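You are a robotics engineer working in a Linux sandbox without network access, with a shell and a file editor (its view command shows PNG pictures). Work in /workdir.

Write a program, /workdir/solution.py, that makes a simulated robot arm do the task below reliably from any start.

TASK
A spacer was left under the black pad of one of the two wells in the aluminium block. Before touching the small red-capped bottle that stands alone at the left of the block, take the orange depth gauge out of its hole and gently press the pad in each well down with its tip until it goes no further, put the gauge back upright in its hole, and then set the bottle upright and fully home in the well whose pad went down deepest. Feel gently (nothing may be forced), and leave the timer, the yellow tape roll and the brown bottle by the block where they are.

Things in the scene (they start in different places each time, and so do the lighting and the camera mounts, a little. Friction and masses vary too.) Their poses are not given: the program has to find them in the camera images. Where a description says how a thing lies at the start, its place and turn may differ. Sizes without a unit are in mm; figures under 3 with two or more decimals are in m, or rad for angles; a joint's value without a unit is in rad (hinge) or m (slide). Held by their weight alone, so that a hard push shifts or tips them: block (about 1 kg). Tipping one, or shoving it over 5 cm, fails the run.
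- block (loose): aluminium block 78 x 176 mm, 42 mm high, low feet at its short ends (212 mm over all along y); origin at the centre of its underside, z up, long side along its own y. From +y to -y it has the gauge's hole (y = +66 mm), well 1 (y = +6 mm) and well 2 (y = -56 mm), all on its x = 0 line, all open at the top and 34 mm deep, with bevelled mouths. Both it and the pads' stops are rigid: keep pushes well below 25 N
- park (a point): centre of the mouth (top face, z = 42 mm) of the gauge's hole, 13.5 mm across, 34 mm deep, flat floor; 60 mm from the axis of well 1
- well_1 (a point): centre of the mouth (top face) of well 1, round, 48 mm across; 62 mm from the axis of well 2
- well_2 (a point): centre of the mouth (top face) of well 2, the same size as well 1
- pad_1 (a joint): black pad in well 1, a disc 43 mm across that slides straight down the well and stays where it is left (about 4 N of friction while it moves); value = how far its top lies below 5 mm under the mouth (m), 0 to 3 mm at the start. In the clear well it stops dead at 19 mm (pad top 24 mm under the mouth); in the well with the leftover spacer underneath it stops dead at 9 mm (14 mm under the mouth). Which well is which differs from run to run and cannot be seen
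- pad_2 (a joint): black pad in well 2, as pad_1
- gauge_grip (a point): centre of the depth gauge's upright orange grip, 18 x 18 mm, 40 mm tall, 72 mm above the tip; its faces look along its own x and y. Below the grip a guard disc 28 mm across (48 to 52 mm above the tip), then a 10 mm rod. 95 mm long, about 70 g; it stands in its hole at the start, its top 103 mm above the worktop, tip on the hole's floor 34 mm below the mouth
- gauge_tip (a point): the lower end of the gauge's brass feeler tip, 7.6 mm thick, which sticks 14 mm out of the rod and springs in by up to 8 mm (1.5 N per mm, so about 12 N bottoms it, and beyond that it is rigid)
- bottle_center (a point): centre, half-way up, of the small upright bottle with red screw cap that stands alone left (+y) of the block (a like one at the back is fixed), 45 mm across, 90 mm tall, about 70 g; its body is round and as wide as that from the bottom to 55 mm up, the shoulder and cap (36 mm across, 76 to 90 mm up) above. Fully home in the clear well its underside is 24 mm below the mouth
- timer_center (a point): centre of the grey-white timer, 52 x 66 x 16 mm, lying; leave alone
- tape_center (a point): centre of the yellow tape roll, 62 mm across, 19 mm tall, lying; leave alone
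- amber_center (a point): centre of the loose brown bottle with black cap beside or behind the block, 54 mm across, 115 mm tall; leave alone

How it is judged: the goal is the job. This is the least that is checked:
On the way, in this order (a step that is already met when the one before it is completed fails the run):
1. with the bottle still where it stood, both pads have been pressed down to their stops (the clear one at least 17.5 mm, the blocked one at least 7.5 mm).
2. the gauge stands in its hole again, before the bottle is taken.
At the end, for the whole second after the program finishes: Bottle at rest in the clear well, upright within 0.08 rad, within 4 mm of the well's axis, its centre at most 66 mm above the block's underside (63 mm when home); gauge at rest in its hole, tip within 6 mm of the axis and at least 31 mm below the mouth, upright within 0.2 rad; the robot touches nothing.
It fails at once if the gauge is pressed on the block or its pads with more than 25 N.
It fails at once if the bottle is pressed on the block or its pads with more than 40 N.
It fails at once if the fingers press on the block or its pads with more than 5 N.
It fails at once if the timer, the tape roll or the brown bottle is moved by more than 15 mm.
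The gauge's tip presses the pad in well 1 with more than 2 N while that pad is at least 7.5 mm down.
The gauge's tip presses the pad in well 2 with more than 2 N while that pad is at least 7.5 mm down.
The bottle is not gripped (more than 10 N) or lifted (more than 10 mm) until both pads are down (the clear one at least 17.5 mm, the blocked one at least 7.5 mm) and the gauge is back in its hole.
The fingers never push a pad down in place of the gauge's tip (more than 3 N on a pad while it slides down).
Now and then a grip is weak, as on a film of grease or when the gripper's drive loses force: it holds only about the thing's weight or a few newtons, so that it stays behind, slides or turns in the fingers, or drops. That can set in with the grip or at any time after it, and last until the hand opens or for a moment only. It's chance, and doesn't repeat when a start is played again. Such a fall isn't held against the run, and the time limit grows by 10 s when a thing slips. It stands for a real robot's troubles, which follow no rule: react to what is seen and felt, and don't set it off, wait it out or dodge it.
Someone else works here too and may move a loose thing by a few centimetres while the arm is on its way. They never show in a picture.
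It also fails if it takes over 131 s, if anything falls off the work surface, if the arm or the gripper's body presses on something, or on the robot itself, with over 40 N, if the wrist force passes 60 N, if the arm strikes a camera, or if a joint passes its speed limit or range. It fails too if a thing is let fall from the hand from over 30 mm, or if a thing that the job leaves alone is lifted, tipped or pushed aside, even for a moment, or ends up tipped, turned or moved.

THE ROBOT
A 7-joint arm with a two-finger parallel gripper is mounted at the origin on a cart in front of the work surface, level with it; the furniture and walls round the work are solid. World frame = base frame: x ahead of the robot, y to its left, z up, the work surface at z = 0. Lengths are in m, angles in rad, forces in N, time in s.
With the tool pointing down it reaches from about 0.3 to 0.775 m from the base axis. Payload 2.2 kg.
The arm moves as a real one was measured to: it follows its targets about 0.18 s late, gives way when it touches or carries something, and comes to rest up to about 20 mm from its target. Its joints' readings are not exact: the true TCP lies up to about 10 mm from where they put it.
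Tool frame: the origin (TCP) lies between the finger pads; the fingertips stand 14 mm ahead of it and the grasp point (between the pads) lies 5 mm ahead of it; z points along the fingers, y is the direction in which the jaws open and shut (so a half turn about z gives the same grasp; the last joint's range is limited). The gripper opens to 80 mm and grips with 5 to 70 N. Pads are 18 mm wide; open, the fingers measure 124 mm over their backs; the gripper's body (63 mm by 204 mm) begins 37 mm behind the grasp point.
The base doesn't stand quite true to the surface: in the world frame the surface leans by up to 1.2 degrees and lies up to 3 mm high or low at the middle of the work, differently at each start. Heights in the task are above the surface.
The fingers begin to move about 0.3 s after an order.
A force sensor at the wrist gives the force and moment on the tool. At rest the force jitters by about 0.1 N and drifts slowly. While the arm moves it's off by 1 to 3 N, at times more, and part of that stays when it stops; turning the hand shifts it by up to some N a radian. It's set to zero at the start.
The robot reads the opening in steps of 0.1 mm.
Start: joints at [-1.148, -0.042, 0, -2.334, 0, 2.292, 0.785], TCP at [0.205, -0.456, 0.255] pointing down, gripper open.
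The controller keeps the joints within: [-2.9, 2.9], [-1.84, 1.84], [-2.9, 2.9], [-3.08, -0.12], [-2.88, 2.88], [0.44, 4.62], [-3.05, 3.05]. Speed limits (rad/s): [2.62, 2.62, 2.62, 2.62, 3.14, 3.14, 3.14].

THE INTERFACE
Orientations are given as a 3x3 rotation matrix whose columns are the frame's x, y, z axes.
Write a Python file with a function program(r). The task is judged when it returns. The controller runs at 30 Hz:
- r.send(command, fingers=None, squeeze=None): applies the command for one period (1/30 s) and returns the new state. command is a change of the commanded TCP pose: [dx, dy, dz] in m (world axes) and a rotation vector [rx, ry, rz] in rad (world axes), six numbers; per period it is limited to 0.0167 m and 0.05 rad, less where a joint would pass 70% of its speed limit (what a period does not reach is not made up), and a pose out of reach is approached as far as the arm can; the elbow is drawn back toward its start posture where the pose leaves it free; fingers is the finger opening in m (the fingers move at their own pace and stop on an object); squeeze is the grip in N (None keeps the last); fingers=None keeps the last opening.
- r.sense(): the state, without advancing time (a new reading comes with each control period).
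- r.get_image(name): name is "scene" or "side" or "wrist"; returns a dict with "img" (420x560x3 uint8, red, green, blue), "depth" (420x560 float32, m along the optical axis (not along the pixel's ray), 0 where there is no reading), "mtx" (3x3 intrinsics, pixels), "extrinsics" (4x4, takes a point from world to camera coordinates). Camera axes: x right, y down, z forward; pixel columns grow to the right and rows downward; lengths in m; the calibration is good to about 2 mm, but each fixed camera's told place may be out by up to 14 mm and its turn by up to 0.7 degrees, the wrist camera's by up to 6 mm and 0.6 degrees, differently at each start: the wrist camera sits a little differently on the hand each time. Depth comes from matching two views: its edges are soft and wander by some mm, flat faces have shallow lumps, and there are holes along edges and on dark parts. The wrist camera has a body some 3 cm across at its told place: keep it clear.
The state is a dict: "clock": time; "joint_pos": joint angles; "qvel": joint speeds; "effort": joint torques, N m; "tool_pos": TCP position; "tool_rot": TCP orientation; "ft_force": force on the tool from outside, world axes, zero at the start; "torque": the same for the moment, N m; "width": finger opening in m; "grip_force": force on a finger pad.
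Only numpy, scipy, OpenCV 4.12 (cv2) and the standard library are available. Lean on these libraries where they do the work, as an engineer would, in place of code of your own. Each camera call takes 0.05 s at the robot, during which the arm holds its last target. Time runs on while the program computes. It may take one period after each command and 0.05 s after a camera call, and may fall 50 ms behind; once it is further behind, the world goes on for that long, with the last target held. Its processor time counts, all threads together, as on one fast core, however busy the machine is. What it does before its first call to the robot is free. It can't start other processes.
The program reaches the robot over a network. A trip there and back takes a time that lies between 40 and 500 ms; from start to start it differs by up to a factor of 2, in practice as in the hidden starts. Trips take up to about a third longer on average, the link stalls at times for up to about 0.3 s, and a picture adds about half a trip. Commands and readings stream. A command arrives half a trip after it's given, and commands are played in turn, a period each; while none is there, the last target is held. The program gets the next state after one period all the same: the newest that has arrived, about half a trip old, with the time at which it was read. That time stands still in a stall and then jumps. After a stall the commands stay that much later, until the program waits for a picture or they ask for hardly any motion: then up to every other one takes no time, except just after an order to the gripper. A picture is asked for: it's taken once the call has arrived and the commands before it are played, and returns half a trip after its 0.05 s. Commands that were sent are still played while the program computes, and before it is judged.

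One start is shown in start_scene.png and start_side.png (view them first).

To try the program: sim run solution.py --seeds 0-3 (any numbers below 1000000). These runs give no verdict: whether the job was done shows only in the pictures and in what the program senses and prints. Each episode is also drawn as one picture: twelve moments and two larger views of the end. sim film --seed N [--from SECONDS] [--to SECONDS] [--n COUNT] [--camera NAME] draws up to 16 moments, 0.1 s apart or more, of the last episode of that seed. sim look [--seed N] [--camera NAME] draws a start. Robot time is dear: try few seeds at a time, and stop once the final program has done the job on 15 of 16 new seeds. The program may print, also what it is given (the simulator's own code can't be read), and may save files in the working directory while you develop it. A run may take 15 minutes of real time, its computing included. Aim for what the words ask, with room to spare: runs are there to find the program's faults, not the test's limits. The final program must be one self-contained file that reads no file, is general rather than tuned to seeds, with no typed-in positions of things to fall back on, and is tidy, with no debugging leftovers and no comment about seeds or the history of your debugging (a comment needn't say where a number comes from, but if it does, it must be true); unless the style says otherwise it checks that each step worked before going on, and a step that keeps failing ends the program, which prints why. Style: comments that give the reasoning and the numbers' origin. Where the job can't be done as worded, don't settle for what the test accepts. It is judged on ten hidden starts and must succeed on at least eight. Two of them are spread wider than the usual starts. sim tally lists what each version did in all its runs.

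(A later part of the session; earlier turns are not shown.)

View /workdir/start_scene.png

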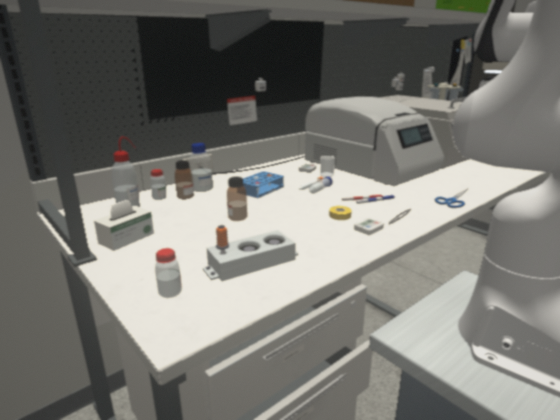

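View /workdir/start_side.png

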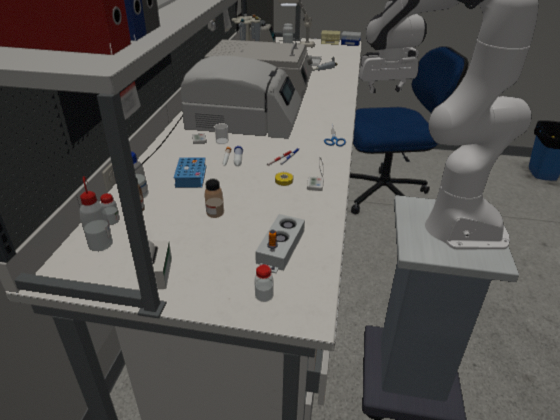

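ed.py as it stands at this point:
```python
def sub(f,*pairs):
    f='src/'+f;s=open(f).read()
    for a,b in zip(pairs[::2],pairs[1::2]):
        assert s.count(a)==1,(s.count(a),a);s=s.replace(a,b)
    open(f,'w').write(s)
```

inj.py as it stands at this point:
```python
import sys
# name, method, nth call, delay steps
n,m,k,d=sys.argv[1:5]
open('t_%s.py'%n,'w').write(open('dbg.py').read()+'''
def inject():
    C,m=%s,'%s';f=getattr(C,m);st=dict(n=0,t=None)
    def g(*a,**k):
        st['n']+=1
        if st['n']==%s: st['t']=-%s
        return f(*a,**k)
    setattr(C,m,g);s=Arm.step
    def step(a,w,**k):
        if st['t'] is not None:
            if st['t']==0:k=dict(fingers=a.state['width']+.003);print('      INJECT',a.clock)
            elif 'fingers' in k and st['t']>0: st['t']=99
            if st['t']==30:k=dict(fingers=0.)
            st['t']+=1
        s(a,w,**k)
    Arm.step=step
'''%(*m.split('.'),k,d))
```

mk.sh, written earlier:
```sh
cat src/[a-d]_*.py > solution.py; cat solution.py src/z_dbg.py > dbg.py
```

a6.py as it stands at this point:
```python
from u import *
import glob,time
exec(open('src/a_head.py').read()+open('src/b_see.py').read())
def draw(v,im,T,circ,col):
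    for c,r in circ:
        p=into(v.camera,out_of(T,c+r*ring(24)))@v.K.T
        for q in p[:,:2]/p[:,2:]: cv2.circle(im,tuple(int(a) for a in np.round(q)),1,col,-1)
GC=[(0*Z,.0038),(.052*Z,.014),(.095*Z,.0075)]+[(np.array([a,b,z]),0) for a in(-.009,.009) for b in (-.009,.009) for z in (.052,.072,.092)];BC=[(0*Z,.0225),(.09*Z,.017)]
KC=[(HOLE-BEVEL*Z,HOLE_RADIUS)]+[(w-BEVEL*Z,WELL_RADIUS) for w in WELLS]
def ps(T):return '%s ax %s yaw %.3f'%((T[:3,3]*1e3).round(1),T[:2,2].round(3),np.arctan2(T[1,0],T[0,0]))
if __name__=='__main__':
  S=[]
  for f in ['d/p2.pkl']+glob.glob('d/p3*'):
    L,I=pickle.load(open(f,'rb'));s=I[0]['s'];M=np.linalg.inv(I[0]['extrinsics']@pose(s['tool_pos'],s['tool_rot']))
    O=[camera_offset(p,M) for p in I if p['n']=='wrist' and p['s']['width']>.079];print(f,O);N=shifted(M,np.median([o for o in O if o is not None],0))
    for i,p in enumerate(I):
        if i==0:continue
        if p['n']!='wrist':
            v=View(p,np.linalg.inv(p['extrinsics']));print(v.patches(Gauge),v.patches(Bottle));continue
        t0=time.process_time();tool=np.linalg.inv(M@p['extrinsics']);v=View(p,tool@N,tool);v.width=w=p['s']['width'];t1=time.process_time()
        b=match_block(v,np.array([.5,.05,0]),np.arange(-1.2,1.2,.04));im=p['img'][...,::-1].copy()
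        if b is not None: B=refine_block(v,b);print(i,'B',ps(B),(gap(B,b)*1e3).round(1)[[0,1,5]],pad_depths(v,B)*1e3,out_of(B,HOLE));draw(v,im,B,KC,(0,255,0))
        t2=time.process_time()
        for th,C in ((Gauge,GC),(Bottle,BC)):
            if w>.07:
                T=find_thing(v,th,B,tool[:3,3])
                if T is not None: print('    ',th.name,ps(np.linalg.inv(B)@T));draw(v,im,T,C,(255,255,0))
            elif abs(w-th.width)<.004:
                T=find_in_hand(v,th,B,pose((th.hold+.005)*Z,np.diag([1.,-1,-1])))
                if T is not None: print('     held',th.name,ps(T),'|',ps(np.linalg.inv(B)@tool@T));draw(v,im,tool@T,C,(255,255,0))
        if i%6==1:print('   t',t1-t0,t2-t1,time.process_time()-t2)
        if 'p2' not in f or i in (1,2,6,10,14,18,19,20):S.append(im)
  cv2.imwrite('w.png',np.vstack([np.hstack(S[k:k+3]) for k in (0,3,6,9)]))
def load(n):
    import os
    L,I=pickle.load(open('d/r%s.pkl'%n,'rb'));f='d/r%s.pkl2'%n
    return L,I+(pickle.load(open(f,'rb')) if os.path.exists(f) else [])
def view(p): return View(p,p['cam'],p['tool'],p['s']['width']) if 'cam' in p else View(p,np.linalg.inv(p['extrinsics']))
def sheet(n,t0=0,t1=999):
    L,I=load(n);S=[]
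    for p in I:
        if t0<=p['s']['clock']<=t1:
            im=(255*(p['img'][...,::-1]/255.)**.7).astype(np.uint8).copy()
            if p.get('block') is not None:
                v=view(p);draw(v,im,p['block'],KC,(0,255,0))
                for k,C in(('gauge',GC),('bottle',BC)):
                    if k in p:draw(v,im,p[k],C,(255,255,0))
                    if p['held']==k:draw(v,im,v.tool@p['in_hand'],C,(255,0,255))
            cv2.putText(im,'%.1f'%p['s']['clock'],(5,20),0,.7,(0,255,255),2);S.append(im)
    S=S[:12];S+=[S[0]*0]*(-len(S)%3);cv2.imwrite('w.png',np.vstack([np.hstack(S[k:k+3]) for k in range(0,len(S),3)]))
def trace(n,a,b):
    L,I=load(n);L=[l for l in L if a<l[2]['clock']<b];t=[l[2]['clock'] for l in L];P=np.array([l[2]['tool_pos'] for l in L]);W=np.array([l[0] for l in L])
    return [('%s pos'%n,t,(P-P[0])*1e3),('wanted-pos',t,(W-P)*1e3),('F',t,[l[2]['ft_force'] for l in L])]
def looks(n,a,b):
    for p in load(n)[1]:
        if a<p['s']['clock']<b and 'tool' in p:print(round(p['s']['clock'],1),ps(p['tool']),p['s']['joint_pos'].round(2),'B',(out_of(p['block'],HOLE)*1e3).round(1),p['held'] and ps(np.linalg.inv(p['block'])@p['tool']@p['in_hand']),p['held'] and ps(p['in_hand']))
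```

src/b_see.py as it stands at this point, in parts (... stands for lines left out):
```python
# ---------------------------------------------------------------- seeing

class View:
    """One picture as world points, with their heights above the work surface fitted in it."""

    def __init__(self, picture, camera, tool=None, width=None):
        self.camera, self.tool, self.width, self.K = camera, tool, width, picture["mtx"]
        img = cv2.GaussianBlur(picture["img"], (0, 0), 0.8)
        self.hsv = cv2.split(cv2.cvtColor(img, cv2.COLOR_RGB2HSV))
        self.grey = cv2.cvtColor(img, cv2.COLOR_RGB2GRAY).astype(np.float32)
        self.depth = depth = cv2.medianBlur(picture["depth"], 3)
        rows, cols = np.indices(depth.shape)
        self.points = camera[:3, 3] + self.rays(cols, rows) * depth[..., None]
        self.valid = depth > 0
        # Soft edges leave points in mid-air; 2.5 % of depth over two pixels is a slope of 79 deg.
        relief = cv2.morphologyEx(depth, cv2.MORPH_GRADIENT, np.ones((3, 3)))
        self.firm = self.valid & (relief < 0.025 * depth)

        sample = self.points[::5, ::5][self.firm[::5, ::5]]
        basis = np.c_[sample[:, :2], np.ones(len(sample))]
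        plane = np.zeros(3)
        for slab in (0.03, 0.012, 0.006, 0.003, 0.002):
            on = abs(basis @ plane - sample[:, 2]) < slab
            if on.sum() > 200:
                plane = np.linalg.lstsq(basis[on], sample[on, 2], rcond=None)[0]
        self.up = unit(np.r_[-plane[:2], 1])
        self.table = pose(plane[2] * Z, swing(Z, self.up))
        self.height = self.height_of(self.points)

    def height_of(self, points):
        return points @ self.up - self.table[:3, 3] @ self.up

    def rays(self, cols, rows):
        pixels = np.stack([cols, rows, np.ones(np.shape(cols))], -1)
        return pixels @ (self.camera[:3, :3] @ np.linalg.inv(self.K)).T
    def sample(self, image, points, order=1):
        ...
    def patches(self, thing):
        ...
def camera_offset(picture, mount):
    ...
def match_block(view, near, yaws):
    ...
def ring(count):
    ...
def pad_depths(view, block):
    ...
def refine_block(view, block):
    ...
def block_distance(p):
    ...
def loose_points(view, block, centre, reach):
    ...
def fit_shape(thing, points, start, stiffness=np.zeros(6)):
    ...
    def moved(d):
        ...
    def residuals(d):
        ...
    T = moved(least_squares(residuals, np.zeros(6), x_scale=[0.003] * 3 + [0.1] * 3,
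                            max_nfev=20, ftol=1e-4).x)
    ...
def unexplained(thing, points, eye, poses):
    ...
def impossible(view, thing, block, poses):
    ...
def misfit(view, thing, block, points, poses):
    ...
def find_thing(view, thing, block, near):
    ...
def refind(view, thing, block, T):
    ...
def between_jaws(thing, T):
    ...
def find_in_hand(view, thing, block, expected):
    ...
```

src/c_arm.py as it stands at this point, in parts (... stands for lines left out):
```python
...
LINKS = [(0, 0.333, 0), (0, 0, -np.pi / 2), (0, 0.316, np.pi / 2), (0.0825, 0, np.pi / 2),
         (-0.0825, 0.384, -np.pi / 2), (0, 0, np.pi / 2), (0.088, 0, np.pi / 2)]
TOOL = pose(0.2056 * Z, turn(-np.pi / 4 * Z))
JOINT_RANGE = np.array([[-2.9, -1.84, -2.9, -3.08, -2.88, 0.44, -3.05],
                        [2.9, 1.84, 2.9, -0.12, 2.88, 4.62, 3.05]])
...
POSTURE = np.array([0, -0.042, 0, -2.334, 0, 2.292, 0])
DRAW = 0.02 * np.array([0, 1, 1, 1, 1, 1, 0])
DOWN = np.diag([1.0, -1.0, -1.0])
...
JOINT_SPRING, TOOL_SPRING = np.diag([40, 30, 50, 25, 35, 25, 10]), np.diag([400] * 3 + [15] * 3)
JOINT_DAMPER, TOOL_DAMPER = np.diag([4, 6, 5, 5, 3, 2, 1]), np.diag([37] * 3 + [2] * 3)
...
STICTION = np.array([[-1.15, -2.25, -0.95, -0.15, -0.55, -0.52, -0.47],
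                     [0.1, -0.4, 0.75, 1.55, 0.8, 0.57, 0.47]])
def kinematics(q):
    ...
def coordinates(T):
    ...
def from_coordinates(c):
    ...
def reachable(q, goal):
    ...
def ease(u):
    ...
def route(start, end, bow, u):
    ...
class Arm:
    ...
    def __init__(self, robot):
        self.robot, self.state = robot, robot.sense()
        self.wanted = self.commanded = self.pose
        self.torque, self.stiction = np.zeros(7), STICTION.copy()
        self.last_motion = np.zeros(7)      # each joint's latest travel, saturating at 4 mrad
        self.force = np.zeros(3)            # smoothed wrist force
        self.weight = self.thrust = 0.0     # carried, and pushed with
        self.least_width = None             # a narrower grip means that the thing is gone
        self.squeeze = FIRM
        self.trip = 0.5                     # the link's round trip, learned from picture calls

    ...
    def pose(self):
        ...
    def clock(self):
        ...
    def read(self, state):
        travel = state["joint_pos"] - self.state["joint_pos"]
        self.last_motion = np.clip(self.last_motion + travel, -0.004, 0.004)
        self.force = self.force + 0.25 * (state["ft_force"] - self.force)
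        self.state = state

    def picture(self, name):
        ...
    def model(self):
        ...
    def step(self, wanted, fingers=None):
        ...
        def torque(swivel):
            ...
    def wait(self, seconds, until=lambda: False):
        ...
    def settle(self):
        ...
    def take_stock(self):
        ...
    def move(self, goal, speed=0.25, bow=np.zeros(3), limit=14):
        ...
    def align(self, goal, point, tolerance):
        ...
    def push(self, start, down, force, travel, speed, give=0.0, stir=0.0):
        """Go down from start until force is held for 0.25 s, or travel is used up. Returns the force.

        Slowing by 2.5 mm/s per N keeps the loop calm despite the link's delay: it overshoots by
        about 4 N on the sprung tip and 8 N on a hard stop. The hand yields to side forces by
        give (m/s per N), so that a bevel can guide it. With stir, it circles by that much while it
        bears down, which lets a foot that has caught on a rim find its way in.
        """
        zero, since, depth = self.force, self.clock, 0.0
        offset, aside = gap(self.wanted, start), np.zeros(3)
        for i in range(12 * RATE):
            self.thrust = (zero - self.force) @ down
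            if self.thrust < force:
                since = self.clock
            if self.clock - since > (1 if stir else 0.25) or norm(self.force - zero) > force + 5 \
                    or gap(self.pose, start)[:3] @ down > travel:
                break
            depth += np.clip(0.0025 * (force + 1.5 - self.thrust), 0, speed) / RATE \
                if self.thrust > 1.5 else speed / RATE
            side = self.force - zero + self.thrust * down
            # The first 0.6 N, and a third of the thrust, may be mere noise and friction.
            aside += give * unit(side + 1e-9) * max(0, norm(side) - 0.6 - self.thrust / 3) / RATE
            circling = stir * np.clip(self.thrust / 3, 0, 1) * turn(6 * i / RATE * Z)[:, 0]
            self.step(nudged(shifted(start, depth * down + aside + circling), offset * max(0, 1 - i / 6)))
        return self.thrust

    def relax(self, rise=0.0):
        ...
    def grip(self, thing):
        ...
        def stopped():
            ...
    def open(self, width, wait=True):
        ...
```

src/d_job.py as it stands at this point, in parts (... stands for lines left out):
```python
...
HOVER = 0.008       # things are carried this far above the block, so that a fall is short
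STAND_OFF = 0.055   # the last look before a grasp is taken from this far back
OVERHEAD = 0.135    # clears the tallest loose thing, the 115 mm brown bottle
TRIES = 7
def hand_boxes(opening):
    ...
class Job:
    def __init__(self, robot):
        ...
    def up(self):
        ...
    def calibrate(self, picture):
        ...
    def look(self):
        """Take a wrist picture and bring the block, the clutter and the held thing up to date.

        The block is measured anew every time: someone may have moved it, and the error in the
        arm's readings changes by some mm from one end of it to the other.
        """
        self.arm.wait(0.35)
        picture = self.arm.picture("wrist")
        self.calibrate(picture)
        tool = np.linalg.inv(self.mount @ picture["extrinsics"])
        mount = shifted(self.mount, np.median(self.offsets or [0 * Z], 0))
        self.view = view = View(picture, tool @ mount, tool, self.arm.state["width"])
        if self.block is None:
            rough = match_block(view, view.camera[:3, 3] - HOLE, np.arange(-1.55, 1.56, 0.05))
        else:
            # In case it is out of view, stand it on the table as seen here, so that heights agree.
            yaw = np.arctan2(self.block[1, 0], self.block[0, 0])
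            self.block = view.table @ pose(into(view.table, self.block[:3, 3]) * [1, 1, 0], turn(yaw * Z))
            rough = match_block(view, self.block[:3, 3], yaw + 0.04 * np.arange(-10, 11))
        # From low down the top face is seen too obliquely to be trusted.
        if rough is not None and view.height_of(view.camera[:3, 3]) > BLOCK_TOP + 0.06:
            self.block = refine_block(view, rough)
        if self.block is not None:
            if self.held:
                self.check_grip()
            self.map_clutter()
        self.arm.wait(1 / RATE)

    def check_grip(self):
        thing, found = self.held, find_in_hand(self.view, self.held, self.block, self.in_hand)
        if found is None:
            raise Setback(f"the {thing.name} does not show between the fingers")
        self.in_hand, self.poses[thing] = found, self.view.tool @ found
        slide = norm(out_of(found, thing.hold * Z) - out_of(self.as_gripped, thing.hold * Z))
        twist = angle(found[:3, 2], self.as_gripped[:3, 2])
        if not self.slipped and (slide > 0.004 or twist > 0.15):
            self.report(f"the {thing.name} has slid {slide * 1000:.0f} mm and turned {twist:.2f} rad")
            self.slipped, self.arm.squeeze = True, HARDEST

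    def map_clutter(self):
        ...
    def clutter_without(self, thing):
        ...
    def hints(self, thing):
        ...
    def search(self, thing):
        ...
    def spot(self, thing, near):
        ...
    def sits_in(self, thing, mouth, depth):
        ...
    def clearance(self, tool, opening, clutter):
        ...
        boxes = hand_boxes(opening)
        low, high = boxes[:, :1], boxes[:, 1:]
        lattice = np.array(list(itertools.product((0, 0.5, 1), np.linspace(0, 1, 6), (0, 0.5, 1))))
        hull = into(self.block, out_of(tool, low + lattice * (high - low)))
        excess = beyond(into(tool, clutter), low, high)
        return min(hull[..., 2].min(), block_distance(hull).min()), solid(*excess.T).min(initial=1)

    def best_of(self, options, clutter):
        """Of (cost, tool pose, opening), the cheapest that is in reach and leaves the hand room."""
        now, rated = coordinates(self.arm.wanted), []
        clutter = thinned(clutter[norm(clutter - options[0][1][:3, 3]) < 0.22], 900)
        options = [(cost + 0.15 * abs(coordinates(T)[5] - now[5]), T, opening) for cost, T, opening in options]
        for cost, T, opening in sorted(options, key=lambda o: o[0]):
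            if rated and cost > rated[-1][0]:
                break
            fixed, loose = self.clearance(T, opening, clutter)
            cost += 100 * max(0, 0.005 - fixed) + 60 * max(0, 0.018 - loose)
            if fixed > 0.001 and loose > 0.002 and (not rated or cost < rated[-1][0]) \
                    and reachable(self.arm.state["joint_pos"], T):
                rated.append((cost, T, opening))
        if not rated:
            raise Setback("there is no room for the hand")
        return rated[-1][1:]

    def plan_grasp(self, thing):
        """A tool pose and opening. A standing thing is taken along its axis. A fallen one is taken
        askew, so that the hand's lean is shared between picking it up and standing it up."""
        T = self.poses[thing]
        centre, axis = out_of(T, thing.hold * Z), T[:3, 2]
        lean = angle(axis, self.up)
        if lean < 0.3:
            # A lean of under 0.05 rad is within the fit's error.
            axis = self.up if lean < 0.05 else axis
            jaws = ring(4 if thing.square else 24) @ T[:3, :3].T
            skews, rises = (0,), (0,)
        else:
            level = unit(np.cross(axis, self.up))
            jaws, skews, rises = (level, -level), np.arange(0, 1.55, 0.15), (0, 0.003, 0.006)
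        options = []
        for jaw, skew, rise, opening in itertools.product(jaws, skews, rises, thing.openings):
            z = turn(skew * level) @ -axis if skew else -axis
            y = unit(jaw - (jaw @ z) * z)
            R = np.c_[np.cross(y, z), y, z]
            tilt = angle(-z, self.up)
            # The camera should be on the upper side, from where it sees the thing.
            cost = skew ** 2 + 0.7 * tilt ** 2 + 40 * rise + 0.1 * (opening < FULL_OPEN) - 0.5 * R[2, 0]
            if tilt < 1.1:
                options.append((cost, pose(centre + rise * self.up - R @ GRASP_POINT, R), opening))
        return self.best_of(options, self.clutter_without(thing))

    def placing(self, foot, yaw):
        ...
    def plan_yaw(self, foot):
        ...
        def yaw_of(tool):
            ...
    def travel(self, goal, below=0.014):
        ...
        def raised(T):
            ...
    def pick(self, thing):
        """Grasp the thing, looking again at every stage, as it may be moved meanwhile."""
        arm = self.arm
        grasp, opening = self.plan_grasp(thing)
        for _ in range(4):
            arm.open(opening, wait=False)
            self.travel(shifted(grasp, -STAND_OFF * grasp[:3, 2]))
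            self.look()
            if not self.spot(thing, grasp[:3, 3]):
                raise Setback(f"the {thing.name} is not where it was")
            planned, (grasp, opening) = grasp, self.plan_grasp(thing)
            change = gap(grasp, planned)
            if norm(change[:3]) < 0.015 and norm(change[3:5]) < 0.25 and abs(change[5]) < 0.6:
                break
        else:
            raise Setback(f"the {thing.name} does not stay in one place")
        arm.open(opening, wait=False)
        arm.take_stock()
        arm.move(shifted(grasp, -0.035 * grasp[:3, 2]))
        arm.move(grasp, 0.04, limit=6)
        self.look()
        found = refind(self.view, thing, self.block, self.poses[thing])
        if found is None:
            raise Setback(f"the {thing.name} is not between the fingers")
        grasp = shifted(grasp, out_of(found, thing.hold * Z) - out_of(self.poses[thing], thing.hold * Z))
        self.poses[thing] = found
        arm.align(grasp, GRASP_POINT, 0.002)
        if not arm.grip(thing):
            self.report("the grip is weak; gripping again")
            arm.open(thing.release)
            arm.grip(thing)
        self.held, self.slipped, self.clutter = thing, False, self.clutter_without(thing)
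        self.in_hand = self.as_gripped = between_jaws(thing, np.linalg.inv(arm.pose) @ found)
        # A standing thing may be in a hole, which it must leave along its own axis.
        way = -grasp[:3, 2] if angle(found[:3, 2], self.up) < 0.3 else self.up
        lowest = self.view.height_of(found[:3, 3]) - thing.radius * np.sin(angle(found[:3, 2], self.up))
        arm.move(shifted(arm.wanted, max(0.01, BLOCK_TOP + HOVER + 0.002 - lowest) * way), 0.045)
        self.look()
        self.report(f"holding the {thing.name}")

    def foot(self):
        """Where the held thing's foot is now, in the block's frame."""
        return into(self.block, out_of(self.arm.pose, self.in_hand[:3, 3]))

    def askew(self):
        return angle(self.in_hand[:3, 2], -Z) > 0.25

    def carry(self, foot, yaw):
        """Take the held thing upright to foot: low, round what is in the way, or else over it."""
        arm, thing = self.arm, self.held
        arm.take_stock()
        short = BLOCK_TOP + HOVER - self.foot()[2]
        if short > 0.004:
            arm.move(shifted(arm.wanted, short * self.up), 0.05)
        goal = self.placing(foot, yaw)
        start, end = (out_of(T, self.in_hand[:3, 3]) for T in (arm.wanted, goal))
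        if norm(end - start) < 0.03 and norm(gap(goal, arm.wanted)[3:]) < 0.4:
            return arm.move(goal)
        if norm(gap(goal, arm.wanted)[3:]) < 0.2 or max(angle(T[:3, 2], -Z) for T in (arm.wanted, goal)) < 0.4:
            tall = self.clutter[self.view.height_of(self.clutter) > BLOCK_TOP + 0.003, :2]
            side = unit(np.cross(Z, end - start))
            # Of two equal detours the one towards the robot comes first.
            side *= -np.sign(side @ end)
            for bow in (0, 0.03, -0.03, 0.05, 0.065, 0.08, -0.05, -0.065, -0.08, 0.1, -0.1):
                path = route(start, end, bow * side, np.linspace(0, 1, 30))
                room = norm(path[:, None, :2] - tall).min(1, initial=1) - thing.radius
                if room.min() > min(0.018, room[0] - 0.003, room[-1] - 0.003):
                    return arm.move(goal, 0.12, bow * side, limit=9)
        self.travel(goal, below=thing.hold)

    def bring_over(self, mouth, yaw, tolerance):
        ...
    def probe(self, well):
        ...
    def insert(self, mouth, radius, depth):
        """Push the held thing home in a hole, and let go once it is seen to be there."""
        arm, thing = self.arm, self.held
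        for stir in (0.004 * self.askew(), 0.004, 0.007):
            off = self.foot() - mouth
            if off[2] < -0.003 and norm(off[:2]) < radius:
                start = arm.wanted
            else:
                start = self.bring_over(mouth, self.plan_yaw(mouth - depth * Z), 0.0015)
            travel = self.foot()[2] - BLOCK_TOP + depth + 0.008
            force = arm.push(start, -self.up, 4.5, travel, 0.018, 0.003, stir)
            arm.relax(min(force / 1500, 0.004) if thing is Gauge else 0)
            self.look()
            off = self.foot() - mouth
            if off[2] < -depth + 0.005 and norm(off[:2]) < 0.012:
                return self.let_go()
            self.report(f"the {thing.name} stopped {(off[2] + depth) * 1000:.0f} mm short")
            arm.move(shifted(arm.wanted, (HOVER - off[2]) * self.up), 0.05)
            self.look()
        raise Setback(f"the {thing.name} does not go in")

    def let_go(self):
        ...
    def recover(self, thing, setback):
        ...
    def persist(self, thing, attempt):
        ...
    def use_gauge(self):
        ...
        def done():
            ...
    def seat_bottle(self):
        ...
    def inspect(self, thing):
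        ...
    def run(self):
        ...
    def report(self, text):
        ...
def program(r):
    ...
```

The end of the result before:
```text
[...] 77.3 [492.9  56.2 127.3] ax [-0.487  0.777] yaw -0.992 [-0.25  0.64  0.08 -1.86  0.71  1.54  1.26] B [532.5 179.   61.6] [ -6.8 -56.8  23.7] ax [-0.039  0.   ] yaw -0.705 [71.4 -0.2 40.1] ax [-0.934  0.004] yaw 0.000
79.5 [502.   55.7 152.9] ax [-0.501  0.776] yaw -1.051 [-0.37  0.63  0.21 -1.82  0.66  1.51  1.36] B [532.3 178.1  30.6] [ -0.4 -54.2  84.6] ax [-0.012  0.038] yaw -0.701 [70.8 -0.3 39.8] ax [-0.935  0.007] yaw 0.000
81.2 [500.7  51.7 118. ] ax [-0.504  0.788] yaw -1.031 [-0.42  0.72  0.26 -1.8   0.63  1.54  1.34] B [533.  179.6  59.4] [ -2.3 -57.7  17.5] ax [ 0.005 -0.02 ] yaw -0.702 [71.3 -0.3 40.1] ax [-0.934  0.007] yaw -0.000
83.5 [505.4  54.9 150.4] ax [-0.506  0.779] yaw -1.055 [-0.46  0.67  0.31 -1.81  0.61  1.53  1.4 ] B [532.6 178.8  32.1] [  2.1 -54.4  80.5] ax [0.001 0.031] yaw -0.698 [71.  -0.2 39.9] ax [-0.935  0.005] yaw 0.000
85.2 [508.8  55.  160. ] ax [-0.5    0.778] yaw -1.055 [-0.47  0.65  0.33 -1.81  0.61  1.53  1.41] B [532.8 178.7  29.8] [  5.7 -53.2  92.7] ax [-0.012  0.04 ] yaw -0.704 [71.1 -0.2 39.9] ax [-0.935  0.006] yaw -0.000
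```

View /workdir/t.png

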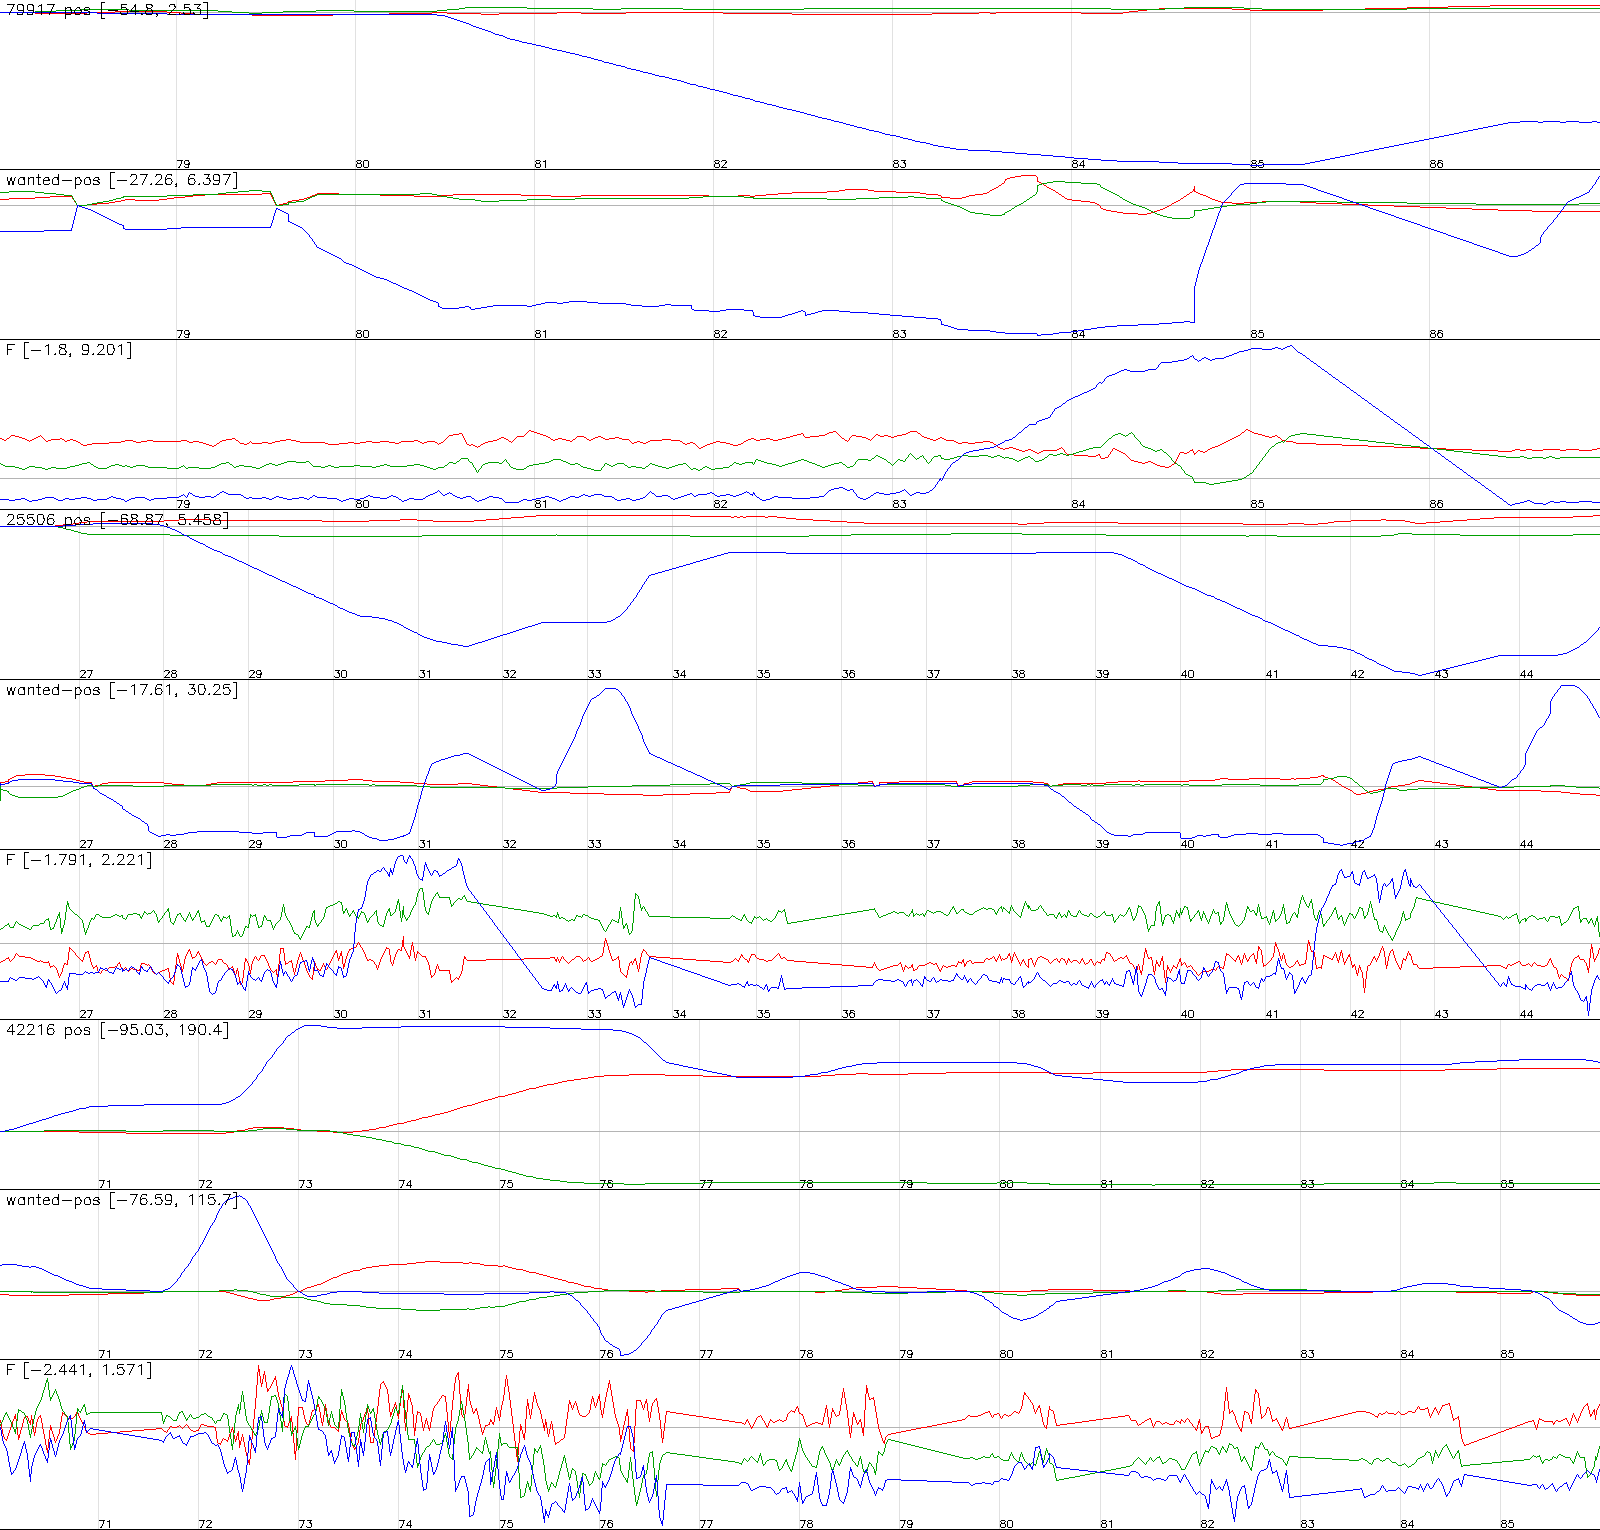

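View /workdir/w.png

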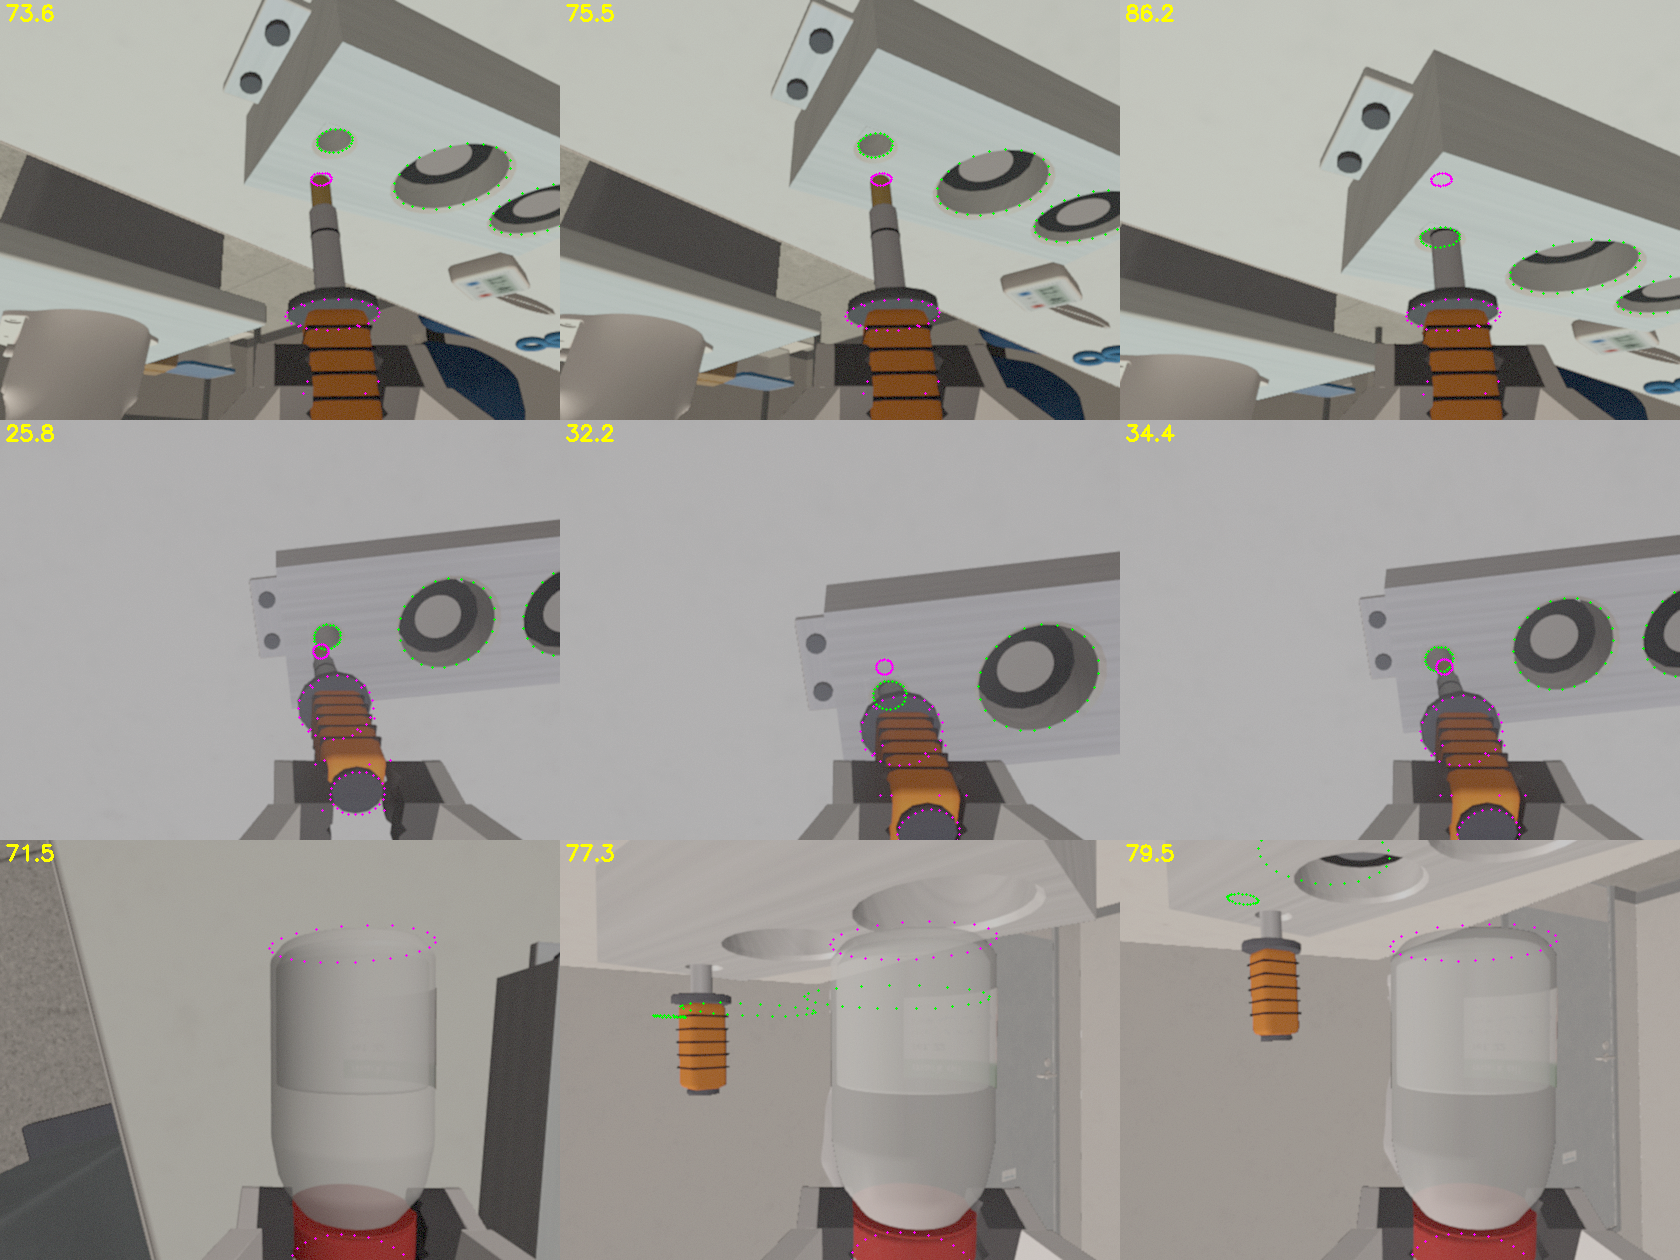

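```bash
cd /workdir; python3 - <<'E'
from ed import sub
s=open('src/b_see.py').read();a=s.index("        sample = self.points[::5");b=s.index("    def height_of")
open('src/b_see.py','w').write(s[:a].rstrip()+'''
        self.table = self.fit_table(table)
        self.up = self.table[:3, 2]
        self.height = self.height_of(self.points)

    def fit_table(self, earlier):
        """A frame on the work surface. Given an earlier one, the block's top counts too, as a
        leaning hand may see little else; if neither shows, the earlier one stands."""
        grid = self.points[::5, ::5]
        normal = np.cross(*np.gradient(grid, axis=(0, 1)))
        level = grid[self.firm[::5, ::5] & (abs(normal[..., 2]) > 0.8 * norm(normal))]
        if earlier is None:
            prior, slabs = np.zeros(3), (0.03, 0.012, 0.006, 0.003, 0.002)
        else:
            prior, slabs = np.r_[-earlier[:2, 2], earlier[2, 3]], (0.012, 0.006, 0.003, 0.002)
            level = level[norm(level - self.camera[:3, 3]) < self.camera[2, 3] + 0.25]
            level[into(earlier, level)[:, 2] > BLOCK_TOP / 2, 2] -= BLOCK_TOP
        basis, plane = np.c_[level[:, :2], np.ones(len(level))], prior
        for slab in slabs:
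            on = abs(basis @ plane - level[:, 2]) < slab
            if on.sum() > 200:
                # The small diagonal steadies the slope when only a narrow strip shows.
                A, misses = basis[on], level[on, 2] - basis[on] @ prior
                plane = prior + np.linalg.solve(A.T @ A + np.diag([0.3, 0.3, 0]), A.T @ misses)
        return pose(plane[2] * Z, swing(Z, unit(np.r_[-plane[:2], 1])))

'''+s[b:])
sub('b_see.py',"width=None):","width=None, table=None):")
sub('c_arm.py',"self.wanted = self.commanded = self.pose","self.wanted = self.commanded = self.deepest = self.pose",
"        self.state = state\n","        self.state = state\n        self.deepest = min(self.deepest, self.pose, key=lambda T: T[2, 3])\n",
"        offset, aside = gap(self.wanted, start), np.zeros(3)\n","        offset, aside, self.deepest = gap(self.wanted, start), np.zeros(3), self.pose\n")
sub('d_job.py','''tool, self.arm.state["width"])''','''tool, self.arm.state["width"],
                                self.view and self.view.table)''',
'''        slide = norm(out_of(found, thing.hold * Z) - out_of(self.as_gripped, thing.hold * Z))
''','''        shift = into(self.as_gripped, out_of(found, thing.hold * Z)) - thing.hold * Z
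        # Being pushed deeper into the fingers does no harm: the gauge's guard then takes the load.
        slide = norm(np.r_[shift[:2], min(shift[2], 0)])
''','''            off = self.foot() - mouth
            if off[2] < -depth + 0.005 and norm(off[:2]) < 0.012:
                return self.let_go()
            self.report(f"the {thing.name} stopped {(off[2] + depth) * 1000:.0f} mm short")
''','''            off, short = self.foot() - mouth, self.foot(arm.deepest)[2] - mouth[2] + depth
            if short < 0.004 and norm(off[:2]) < 0.012:
                # Easing off may have lifted it again; it is to be set down, not dropped.
                if off[2] + depth > 0.002:
                    arm.move(shifted(arm.wanted, -(off[2] + depth) * self.up), 0.02)
                return self.let_go()
            self.report(f"the {thing.name} stopped {short * 1000:.0f} mm short")
''','''    def foot(self):
        """Where the held thing's foot is now, in the block's frame."""
        return into(self.block, out_of(self.arm.pose, self.in_hand[:3, 3]))''','''    def foot(self, tool=None):
        """The held thing's foot in the block's frame, now or at the given tool pose."""
        return into(self.block, out_of(self.arm.pose if tool is None else tool, self.in_hand[:3, 3]))''',
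"(0.004 * self.askew(), 0.004, 0.007)","(0.004 if self.in_hand[0, 3] < -0.02 else 0, 0.004, 0.007)",
'''        arm, thing = self.arm, self.held
        for stir''','''        arm, thing = self.arm, self.held
        # The first try goes straight in, unless the foot is turned away out of the camera's sight.
        for stir''',
"def best_of(self, options, clutter):","def best_of(self, options, clutter, reluctance=0):",
'''leaves the hand room."""
        now''','''leaves the hand room.

        reluctance is an extra cost per rad of turning the hand from how it is now.
        """
        now''',
'''        options = [(cost + 0.15 * abs(coordinates(T)[5] - now[5]), T, opening) for cost, T, opening in options]
        for cost, T, opening in sorted(options, key=lambda o: o[0]):
''','''        turns = np.array([coordinates(T)[3:] - now[3:] for _, T, _ in options])
        costs = [cost for cost, _, _ in options] + 0.15 * abs(turns[:, 2]) + reluctance * norm(turns)
        for i in np.argsort(costs):
            cost, (_, T, opening) = costs[i], options[i]
''','''                    and reachable(self.arm.state["joint_pos"], T):''','''                    and (at_hand or reachable(self.arm.state["joint_pos"], T)):''',
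"            if fixed > 0.001","            at_hand = norm(turns[i]) < 0.2 and norm(T[:3, 3] - now[:3]) < 0.08\n            if fixed > 0.001",
"def plan_grasp(self, thing):","def plan_grasp(self, thing, reluctance=0):","self.best_of(options, self.clutter_without(thing))","self.best_of(options, self.clutter_without(thing), reluctance)",
"grasp, self.plan_grasp(thing)","grasp, self.plan_grasp(thing, reluctance=1.5)")
E
sh mk.sh; python3 - <<'E'
from a6 import *
for n in (42216,79917):
    tb=None
    for p in load(n)[1][:30]:
        if 'cam' in p:
            v=View(p,p['cam'],p['tool'],.08,tb);u=view(p);tb=v.table;c=p['tool'][:3,3]*[1,1,0];print(round(p['s']['clock']),v.up[:2].round(3),u.up[:2].round(3),round(v.height_of(c)*1e3,1),round(u.height_of(c)*1e3,1),end=' | ')
E
python3 inj.py a Arm.relax 1 12;python3 inj.py c Job.carry 4 25;python3 inj.py b Job.carry 3 8; sim run t_a.py --seeds 8;sim run t_b.py --seeds 12; sim run t_c.py --seeds 11
```

```text
5 [-0.03   0.026] [-0.03   0.026] 1.8 1.8 | 7 [-0.03   0.017] [-0.029  0.017] 3.4 3.4 | 10 [-0.028  0.015] [-0.027  0.015] 3.6 3.6 | 15 [-0.028  0.017] [-0.028  0.017] 3.2 3.2 | 17 [-0.028  0.018] [-0.027  0.018] 3.2 3.2 | 22 [-0.028  0.018] [-0.027  0.018] 3.2 3.2 | 24 [-0.027  0.02 ] [-0.026  0.02 ] 3.1 3.1 | 30 [-0.027  0.02 ] [-0.026  0.02 ] 3.1 3.1 | 32 [-0.028  0.016] [-0.028  0.016] 3.3 3.3 | 40 [-0.028  0.016] [-0.027  0.016] 3.4 3.3 | 43 [-0.028  0.017] [-0.028  0.017] 3.1 3.1 | 45 [-0.029  0.013] [-0.029  0.013] 3.7 3.7 | 48 [-0.028  0.012] [-0.028  0.012] 3.9 3.9 | 53 [-0.029  0.013] [-0.029  0.013] 3.6 3.6 | 59 [-0.027  0.02 ] [-0.026  0.02 ] 3.2 3.2 | 61 [-0.029  0.021] [-0.029  0.021] 3.1 3.1 | 65 [-0.037  0.025] [-0.036  0.025] 5.9 5.9 | 68 [-0.035  0.026] [-0.035  0.025] 6.2 6.3 | 72 [-0.039  0.025] [-0.038  0.024] 5.8 5.9 | 77 [-0.036  0.019] [-0.021  0.006] 5.1 6.3 | 80 [-0.035  0.017] [-0.032  0.014] 5.3 6.1 | 81 [-0.035  0.018] [-0.022  0.006] 5.5 6.2 | 83 [-0.035  0.017] [-0.032  0.014] 5.5 6.2 |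 85 [-0.035  0.017] [-0.033  0.015] 5.5 6.1 | 87 [-0.036  0.018] [-0.022  0.006] 5.6 6.3 | 89 [-0.035  0.017] [-0.033  0.014] 5.6 6.4 | 91 [-0.037  0.018] [-0.01  0.01] 5.7 5.0 | 93 [-0.035  0.017] [-0.033  0.014] 5.6 6.3 | 5 [-0.012  0.023] [-0.012  0.023] -3.2 -3.2 | 8 [-0.01   0.009] [-0.01   0.009] -0.3 -0.3 | 11 [-0.01   0.005] [-0.009  0.005] 0.1 0.1 | 17 [-0.01   0.007] [-0.01   0.007] -0.4 -0.4 | 19 [-0.009  0.01 ] [-0.009  0.01 ] -0.4 -0.4 | 25 [-0.009  0.01 ] [-0.009  0.01 ] -0.4 -0.4 | 29 [-0.009  0.012] [-0.009  0.012] -0.9 -0.9 | 32 [-0.013  0.022] [-0.013  0.022] -3.1 -3.1 | 36 [-0.012  0.024] [-0.012  0.024] -0.3 -0.3 | 40 [-0.013  0.038] [-0.013  0.038] 2.4 2.4 | 43 [-0.009  0.039] [-0.009  0.039] 1.9 1.9 | 47 [-0.01   0.028] [-0.01   0.027] -3.5 -3.5 | 52 [0.    0.023] [-0.     0.022] 0.2 0.1 | 59 [0.001 0.029] [0.001 0.028] 2.2 2.2 | 63 [-0.001  0.028] [-0.001  0.028] 2.6 2.6 | 68 [-0.001  0.03 ] [-0.001  0.03 ] 2.4 2.4 | 74 [-0.01   0.002] [-0.01   0.002] 0.4 0.3 | 76 [-0.01   0.003] [-0.011  0.003] 0.2 0.1 | 86 [-0.01   0.002] [-0.01   0.003] 0.0 -0.1 | 89 [-0.01   0.004] [-0.01   0.004] -0.3 -0.3 | 91 [-0.009  0.003] [-0.01   0.003] -0.3 -0.3 | 98 [-0.01   0.002] [-0.01   0.003] 0.0 -0.0 | 100 [-0.01   0.004] [-0.01   0.004] -0.3 -0.3 | 102 [-0.01   0.003] [-0.01   0.003] -0.3 -0.3 | 110 [-0.01   0.002] [-0.01   0.003] -0.0 -0.0 | 112 [-0.01   0.004] [-0.01   0.004] -0.3 -0.3 | 114 [-0.01   0.005] [-0.01   0.004] -0.4 -0.4 | 116 [-0.01   0.004] [-0.01   0.003] -0.3 -0.3 | seed 8: stopped at 141.01 s: out of time (141.01 s, 5.86 s of it while the program computed)
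  peaks (forces smoothed over 0.04 s; joint_speed as a share of its limit): {'wrist_N': 14.73, 'joint_speed': 0.71}; upsets: ['bottle was moved 16 mm at 131.6 s']
  printed:
          5.2 spot gauge [-1.3 64.   7.2] ax [0.01 0.01 1.  ] yaw 0.56
          5.2 spot bottle False
          8.0 spot gauge [-0.5 65.7  7.2] ax [-0.  0.  1.] yaw 0.05
     17.3 s  holding the gauge
          19.5 over [-0.  -1.2  8.9] hand [-1.6  0.4 83. ] ax [ 0.01  0.   -1.  ] yaw -0.00 yaw -1.17 w 17.8 trip 0.55
          INJECT 22.775
     24.5 s  the gauge has slid 26 mm and turned 0.01 rad
     24.8 s  well 1: 8.8 N, pad felt 15.5 mm and seen 13.7 mm down
     25.8 s  it slipped out of the fingers
          29.7 spot gauge [40.  11.8 20. ] ax [ 0.94  0.33 -0.12] yaw -2.82
          33.1 spot gauge [173.4  58.2   1.5] ax [-0.94 -0.31  0.14] yaw 0.76
          36.4 spot gauge [40.7 17.9 19.7] ax [ 0.94  0.33 -0.12] yaw -2.78
          40.4 spot gauge [39.6 16.  19.6] ax [ 0.94  0.32 -0.12] yaw -2.85
     49.1 s  holding the gauge
          61.0 over [-0.1 -2.2  6.5] hand [-72.5   0.2  36.7] ax [ 0.94 -0.   -0.33] yaw 0.00 yaw 0.67 w 17.6 trip 0.55
          70.7 spot gauge [-3.6 63.3  7.7] ax [0.15 0.07 0.99] yaw 0.40
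          74.8 spot gauge [-2.1 64.2  7.5] ax [0.13 0.06 0.99] yaw 0.36
     85.4 s  holding the gauge
          90.0 over [ 2.6  1.9 10.1] hand [ 0.5 -1.8 82.1] ax [ 0.  0. -1.] yaw -0.00 yaw 0.67 w 18.0 trip 0.55
     96.6 s  well 2: 8.3 N, pad felt 25.0 mm and seen 23.7 mm down
          103.8 over [-0.1 -2.9  9.1] hand [ 0.3 -1.3 81.9] ax [ 0.01  0.   -1.  ] yaw -0.00 yaw 0.67 w 18.0 trip 0.56
    108.3 s  the gauge stopped 19 mm short
          115.7 over [ 0.6 -2.7  8.8] hand [ 0.3 -1.4 82. ] ax [ 0.01  0.   -1.  ] yaw -0.00 yaw 0.65 w 18.0 trip 0.60
          125.9 spot gauge [ 2.6 68.1  7.6] ax [-0.07 -0.14  0.99] yaw 0.48
    125.9 s  the gauge is back in its hole
          129.9 spot bottle [103.6 350.   -0.9] ax [ 0.01 -0.04  1.  ] yaw -0.18
          132.4 spot bottle [110.6 363.4  -0.9] ax [ 0.02 -0.01  1.  ] yaw -0.18
          134.2 spot bottle [111.2 363.1  -0.8] ax [ 0.02 -0.01  1.  ] yaw -0.18
          peaks [[4.5, 2.1, 12.6], [4.4, 2.4, 11.6], [3.7, 1.8, 10.3], [4.0, 1.5, 12.5], [3.8, 2.7, 15.7]]
          d/r79917.pkl block ['[482.1  12.8   5.7] ax [-0.01  0.02  1.  ] yaw 0.35']
          grip [(14.4, 40), (24.8, 0), (46.3, 40), (51.5, 5), (51.6, 40), (52.1, 70), (68.3, 0), (82.4, 15), (82.5, 40), (123.3, 5), (123.4, 0)]
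seed 8 drawn, picture: /workdir/pics/film_25_8.png
1 run
seed 12: ran (122.75 s, 6.2 s of it while the program computed)
  peaks (forces smoothed over 0.04 s; joint_speed as a share of its limit): {'wrist_N': 11.42, 'joint_speed': 0.72}
  printed:
          4.3 spot gauge [ 2.6 68.6  7.5] ax [-0.05 -0.04  1.  ] yaw -0.06
          4.3 spot bottle False
          6.7 spot gauge [-0.2 65.7  7.4] ax [0.   0.01 1.  ] yaw 1.54
     13.5 s  holding the gauge
          15.3 over [ 1.9 -3.   7.7] hand [-0.5 -0.4 83.2] ax [-0.  0. -1.] yaw -0.00 yaw -0.23 w 17.8 trip 0.35
     21.2 s  well 1: 8.2 N, pad felt 24.7 mm and seen 23.7 mm down
          23.1 over [ 1.8 -3.2  7.8] hand [-0.6 -0.3 83.3] ax [-0.  0. -1.] yaw -0.00 yaw -0.23 w 17.8 trip 0.33
     28.1 s  well 2: 8.4 N, pad felt 14.8 mm and seen 13.7 mm down
          INJECT 28.3583
     30.5 s  the gauge does not show between the fingers
     30.8 s  it slipped out of the fingers
          34.1 spot gauge [-2.5  4.8 63.2] ax [-0.03  0.99 -0.15] yaw -1.61
          36.3 spot gauge [-3.4  4.6 62.7] ax [-0.05  0.99 -0.14] yaw -1.50
          40.9 spot gauge [-6.6  8.1 63.5] ax [-0.02  0.99 -0.15] yaw -1.58
     48.2 s  holding the gauge
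          56.0 over [0.3 0.7 8.5] hand [-47.1   0.7  64.6] ax [ 0.67  0.   -0.74] yaw 0.00 yaw 1.38 w 17.7 trip 0.36
          66.2 spot gauge [-0.5 67.5  7.5] ax [ 0.02 -0.    1.  ] yaw 0.04
     66.2 s  the gauge is back in its hole
          70.6 spot bottle [ 47.5 408.   -0.7] ax [0.   0.02 1.  ] yaw 0.20
          72.8 spot bottle [ 42.5 404.6  -0.6] ax [0.01 0.01 1.  ] yaw 0.20
     83.7 s  holding the bottle
     95.6 s  the bottle does not come to rest over its place
    105.2 s  the bottle does not come to rest over its place
          114.6 over [-1.  -0.9  7.6] hand [ 0.   1.2 80.5] ax [-0.01 -0.02 -1.  ] yaw 0.00 yaw 0.60 w 38.6 trip 0.43
          121.1 spot bottle [ 0.3  5.8 17.4] ax [-0.02  0.02  1.  ] yaw 0.38
    121.1 s  done: the bottle is home in well 1
          peaks [[3.0, 1.6, 9.5], [2.7, 2.0, 9.6], [3.1, 2.6, 9.9], [2.2, 4.2, 11.7]]
          d/r67704.pkl block ['[475.3 -21.2   3.9] ax [-0.03  0.02  1.  ] yaw -0.20']
          grip [(11.0, 40), (29.1, 0), (46.4, 40), (64.1, 0), (81.1, 40), (119.1, 20), (119.2, 0)]
seed 12 drawn, picture: /workdir/pics/film_26_12.png
1 run
seed 11: ran (103.14 s, 4.09 s of it while the program computed)
  peaks (forces smoothed over 0.04 s; joint_speed as a share of its limit): {'wrist_N': 9.8, 'joint_speed': 0.69}
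  printed:
          4.7 spot gauge [ 0.2 69.3  7.4] ax [-0.01 -0.05  1.  ] yaw 0.15
          4.7 spot bottle [-36.9 191.1  -0.6] ax [-0.03 -0.03  1.  ] yaw 0.30
          7.2 spot gauge [-0.6 65.8  7.5] ax [ 0. -0.  1.] yaw 1.67
     15.1 s  holding the gauge
          17.0 over [ 3.5 -2.5  8.2] hand [-0.5  0.8 82.4] ax [ 0.  0. -1.] yaw 0.00 yaw -0.20 w 17.8 trip 0.37
     22.2 s  well 1: 8.3 N, pad felt 16.5 mm and seen 13.6 mm down
          24.1 over [ 2.8 -1.7  8.1] hand [-2.   0.7 80.8] ax [ 0.02  0.   -1.  ] yaw -0.00 yaw -0.20 w 17.8 trip 0.35
     30.2 s  well 2: 8.2 N, pad felt 24.9 mm and seen 23.7 mm down
          34.5 over [-0.1 -0.5  8. ] hand [-2.   0.7 80.8] ax [ 0.02  0.   -1.  ] yaw -0.00 yaw -0.20 w 17.8 trip 0.36
          42.7 spot gauge [ 1.3 65.1  7.5] ax [0.   0.01 1.  ] yaw 0.07
     42.7 s  the gauge is back in its hole
          44.7 spot bottle [-36.1 193.7  -0.6] ax [ 0.   -0.02  1.  ] yaw 0.30
     52.4 s  holding the bottle
          INJECT 53.2
     55.2 s  it slipped out of the fingers
          58.9 spot bottle [-177.4  173.9   22.6] ax [-0.08 -1.   -0.02] yaw -0.08
          61.4 spot bottle [-180.2  172.    22.5] ax [-0.07 -1.   -0.02] yaw -0.07
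          65.1 spot bottle [-182.7  173.6   22.6] ax [-0.09 -1.   -0.02] yaw -0.10
     75.4 s  holding the bottle
     75.4 s  there is no room for the hand
     77.1 s  there is no room for the hand
     78.8 s  there is no room for the hand
     80.5 s  there is no room for the hand
     82.3 s  there is no room for the hand
          93.3 over [0.1 1.2 9.4] hand [58.7 -1.3 53.6] ax [-0.79  0.02 -0.61] yaw 0.00 yaw 1.64 w 37.3 trip 0.37
     97.8 s  the bottle has slid 5 mm and turned 0.31 rad
          101.5 spot bottle [ -1.1 -59.6  20.7] ax [-0.11  0.21  0.97] yaw 0.27
    101.5 s  stopped: the work with the bottle failed 7 times: it is not finished
          peaks [[2.9, 1.3, 9.5], [3.1, 1.4, 9.4], [2.3, 2.4, 8.7], [3.1, 3.3, 9.9]]
          d/r42216.pkl block ['[511.5 108.3   0. ] ax [-0.03  0.03  1.  ] yaw -0.30']
          grip [(12.6, 40), (12.8, 25), (18.7, 40), (40.6, 0), (49.6, 35), (53.9, 0), (72.7, 35), (96.2, 40), (97.9, 35), (98.3, 65), (99.4, 15), (99.5, 0)]
seed 11 drawn, picture: /workdir/pics/film_27_11.png
1 run
```

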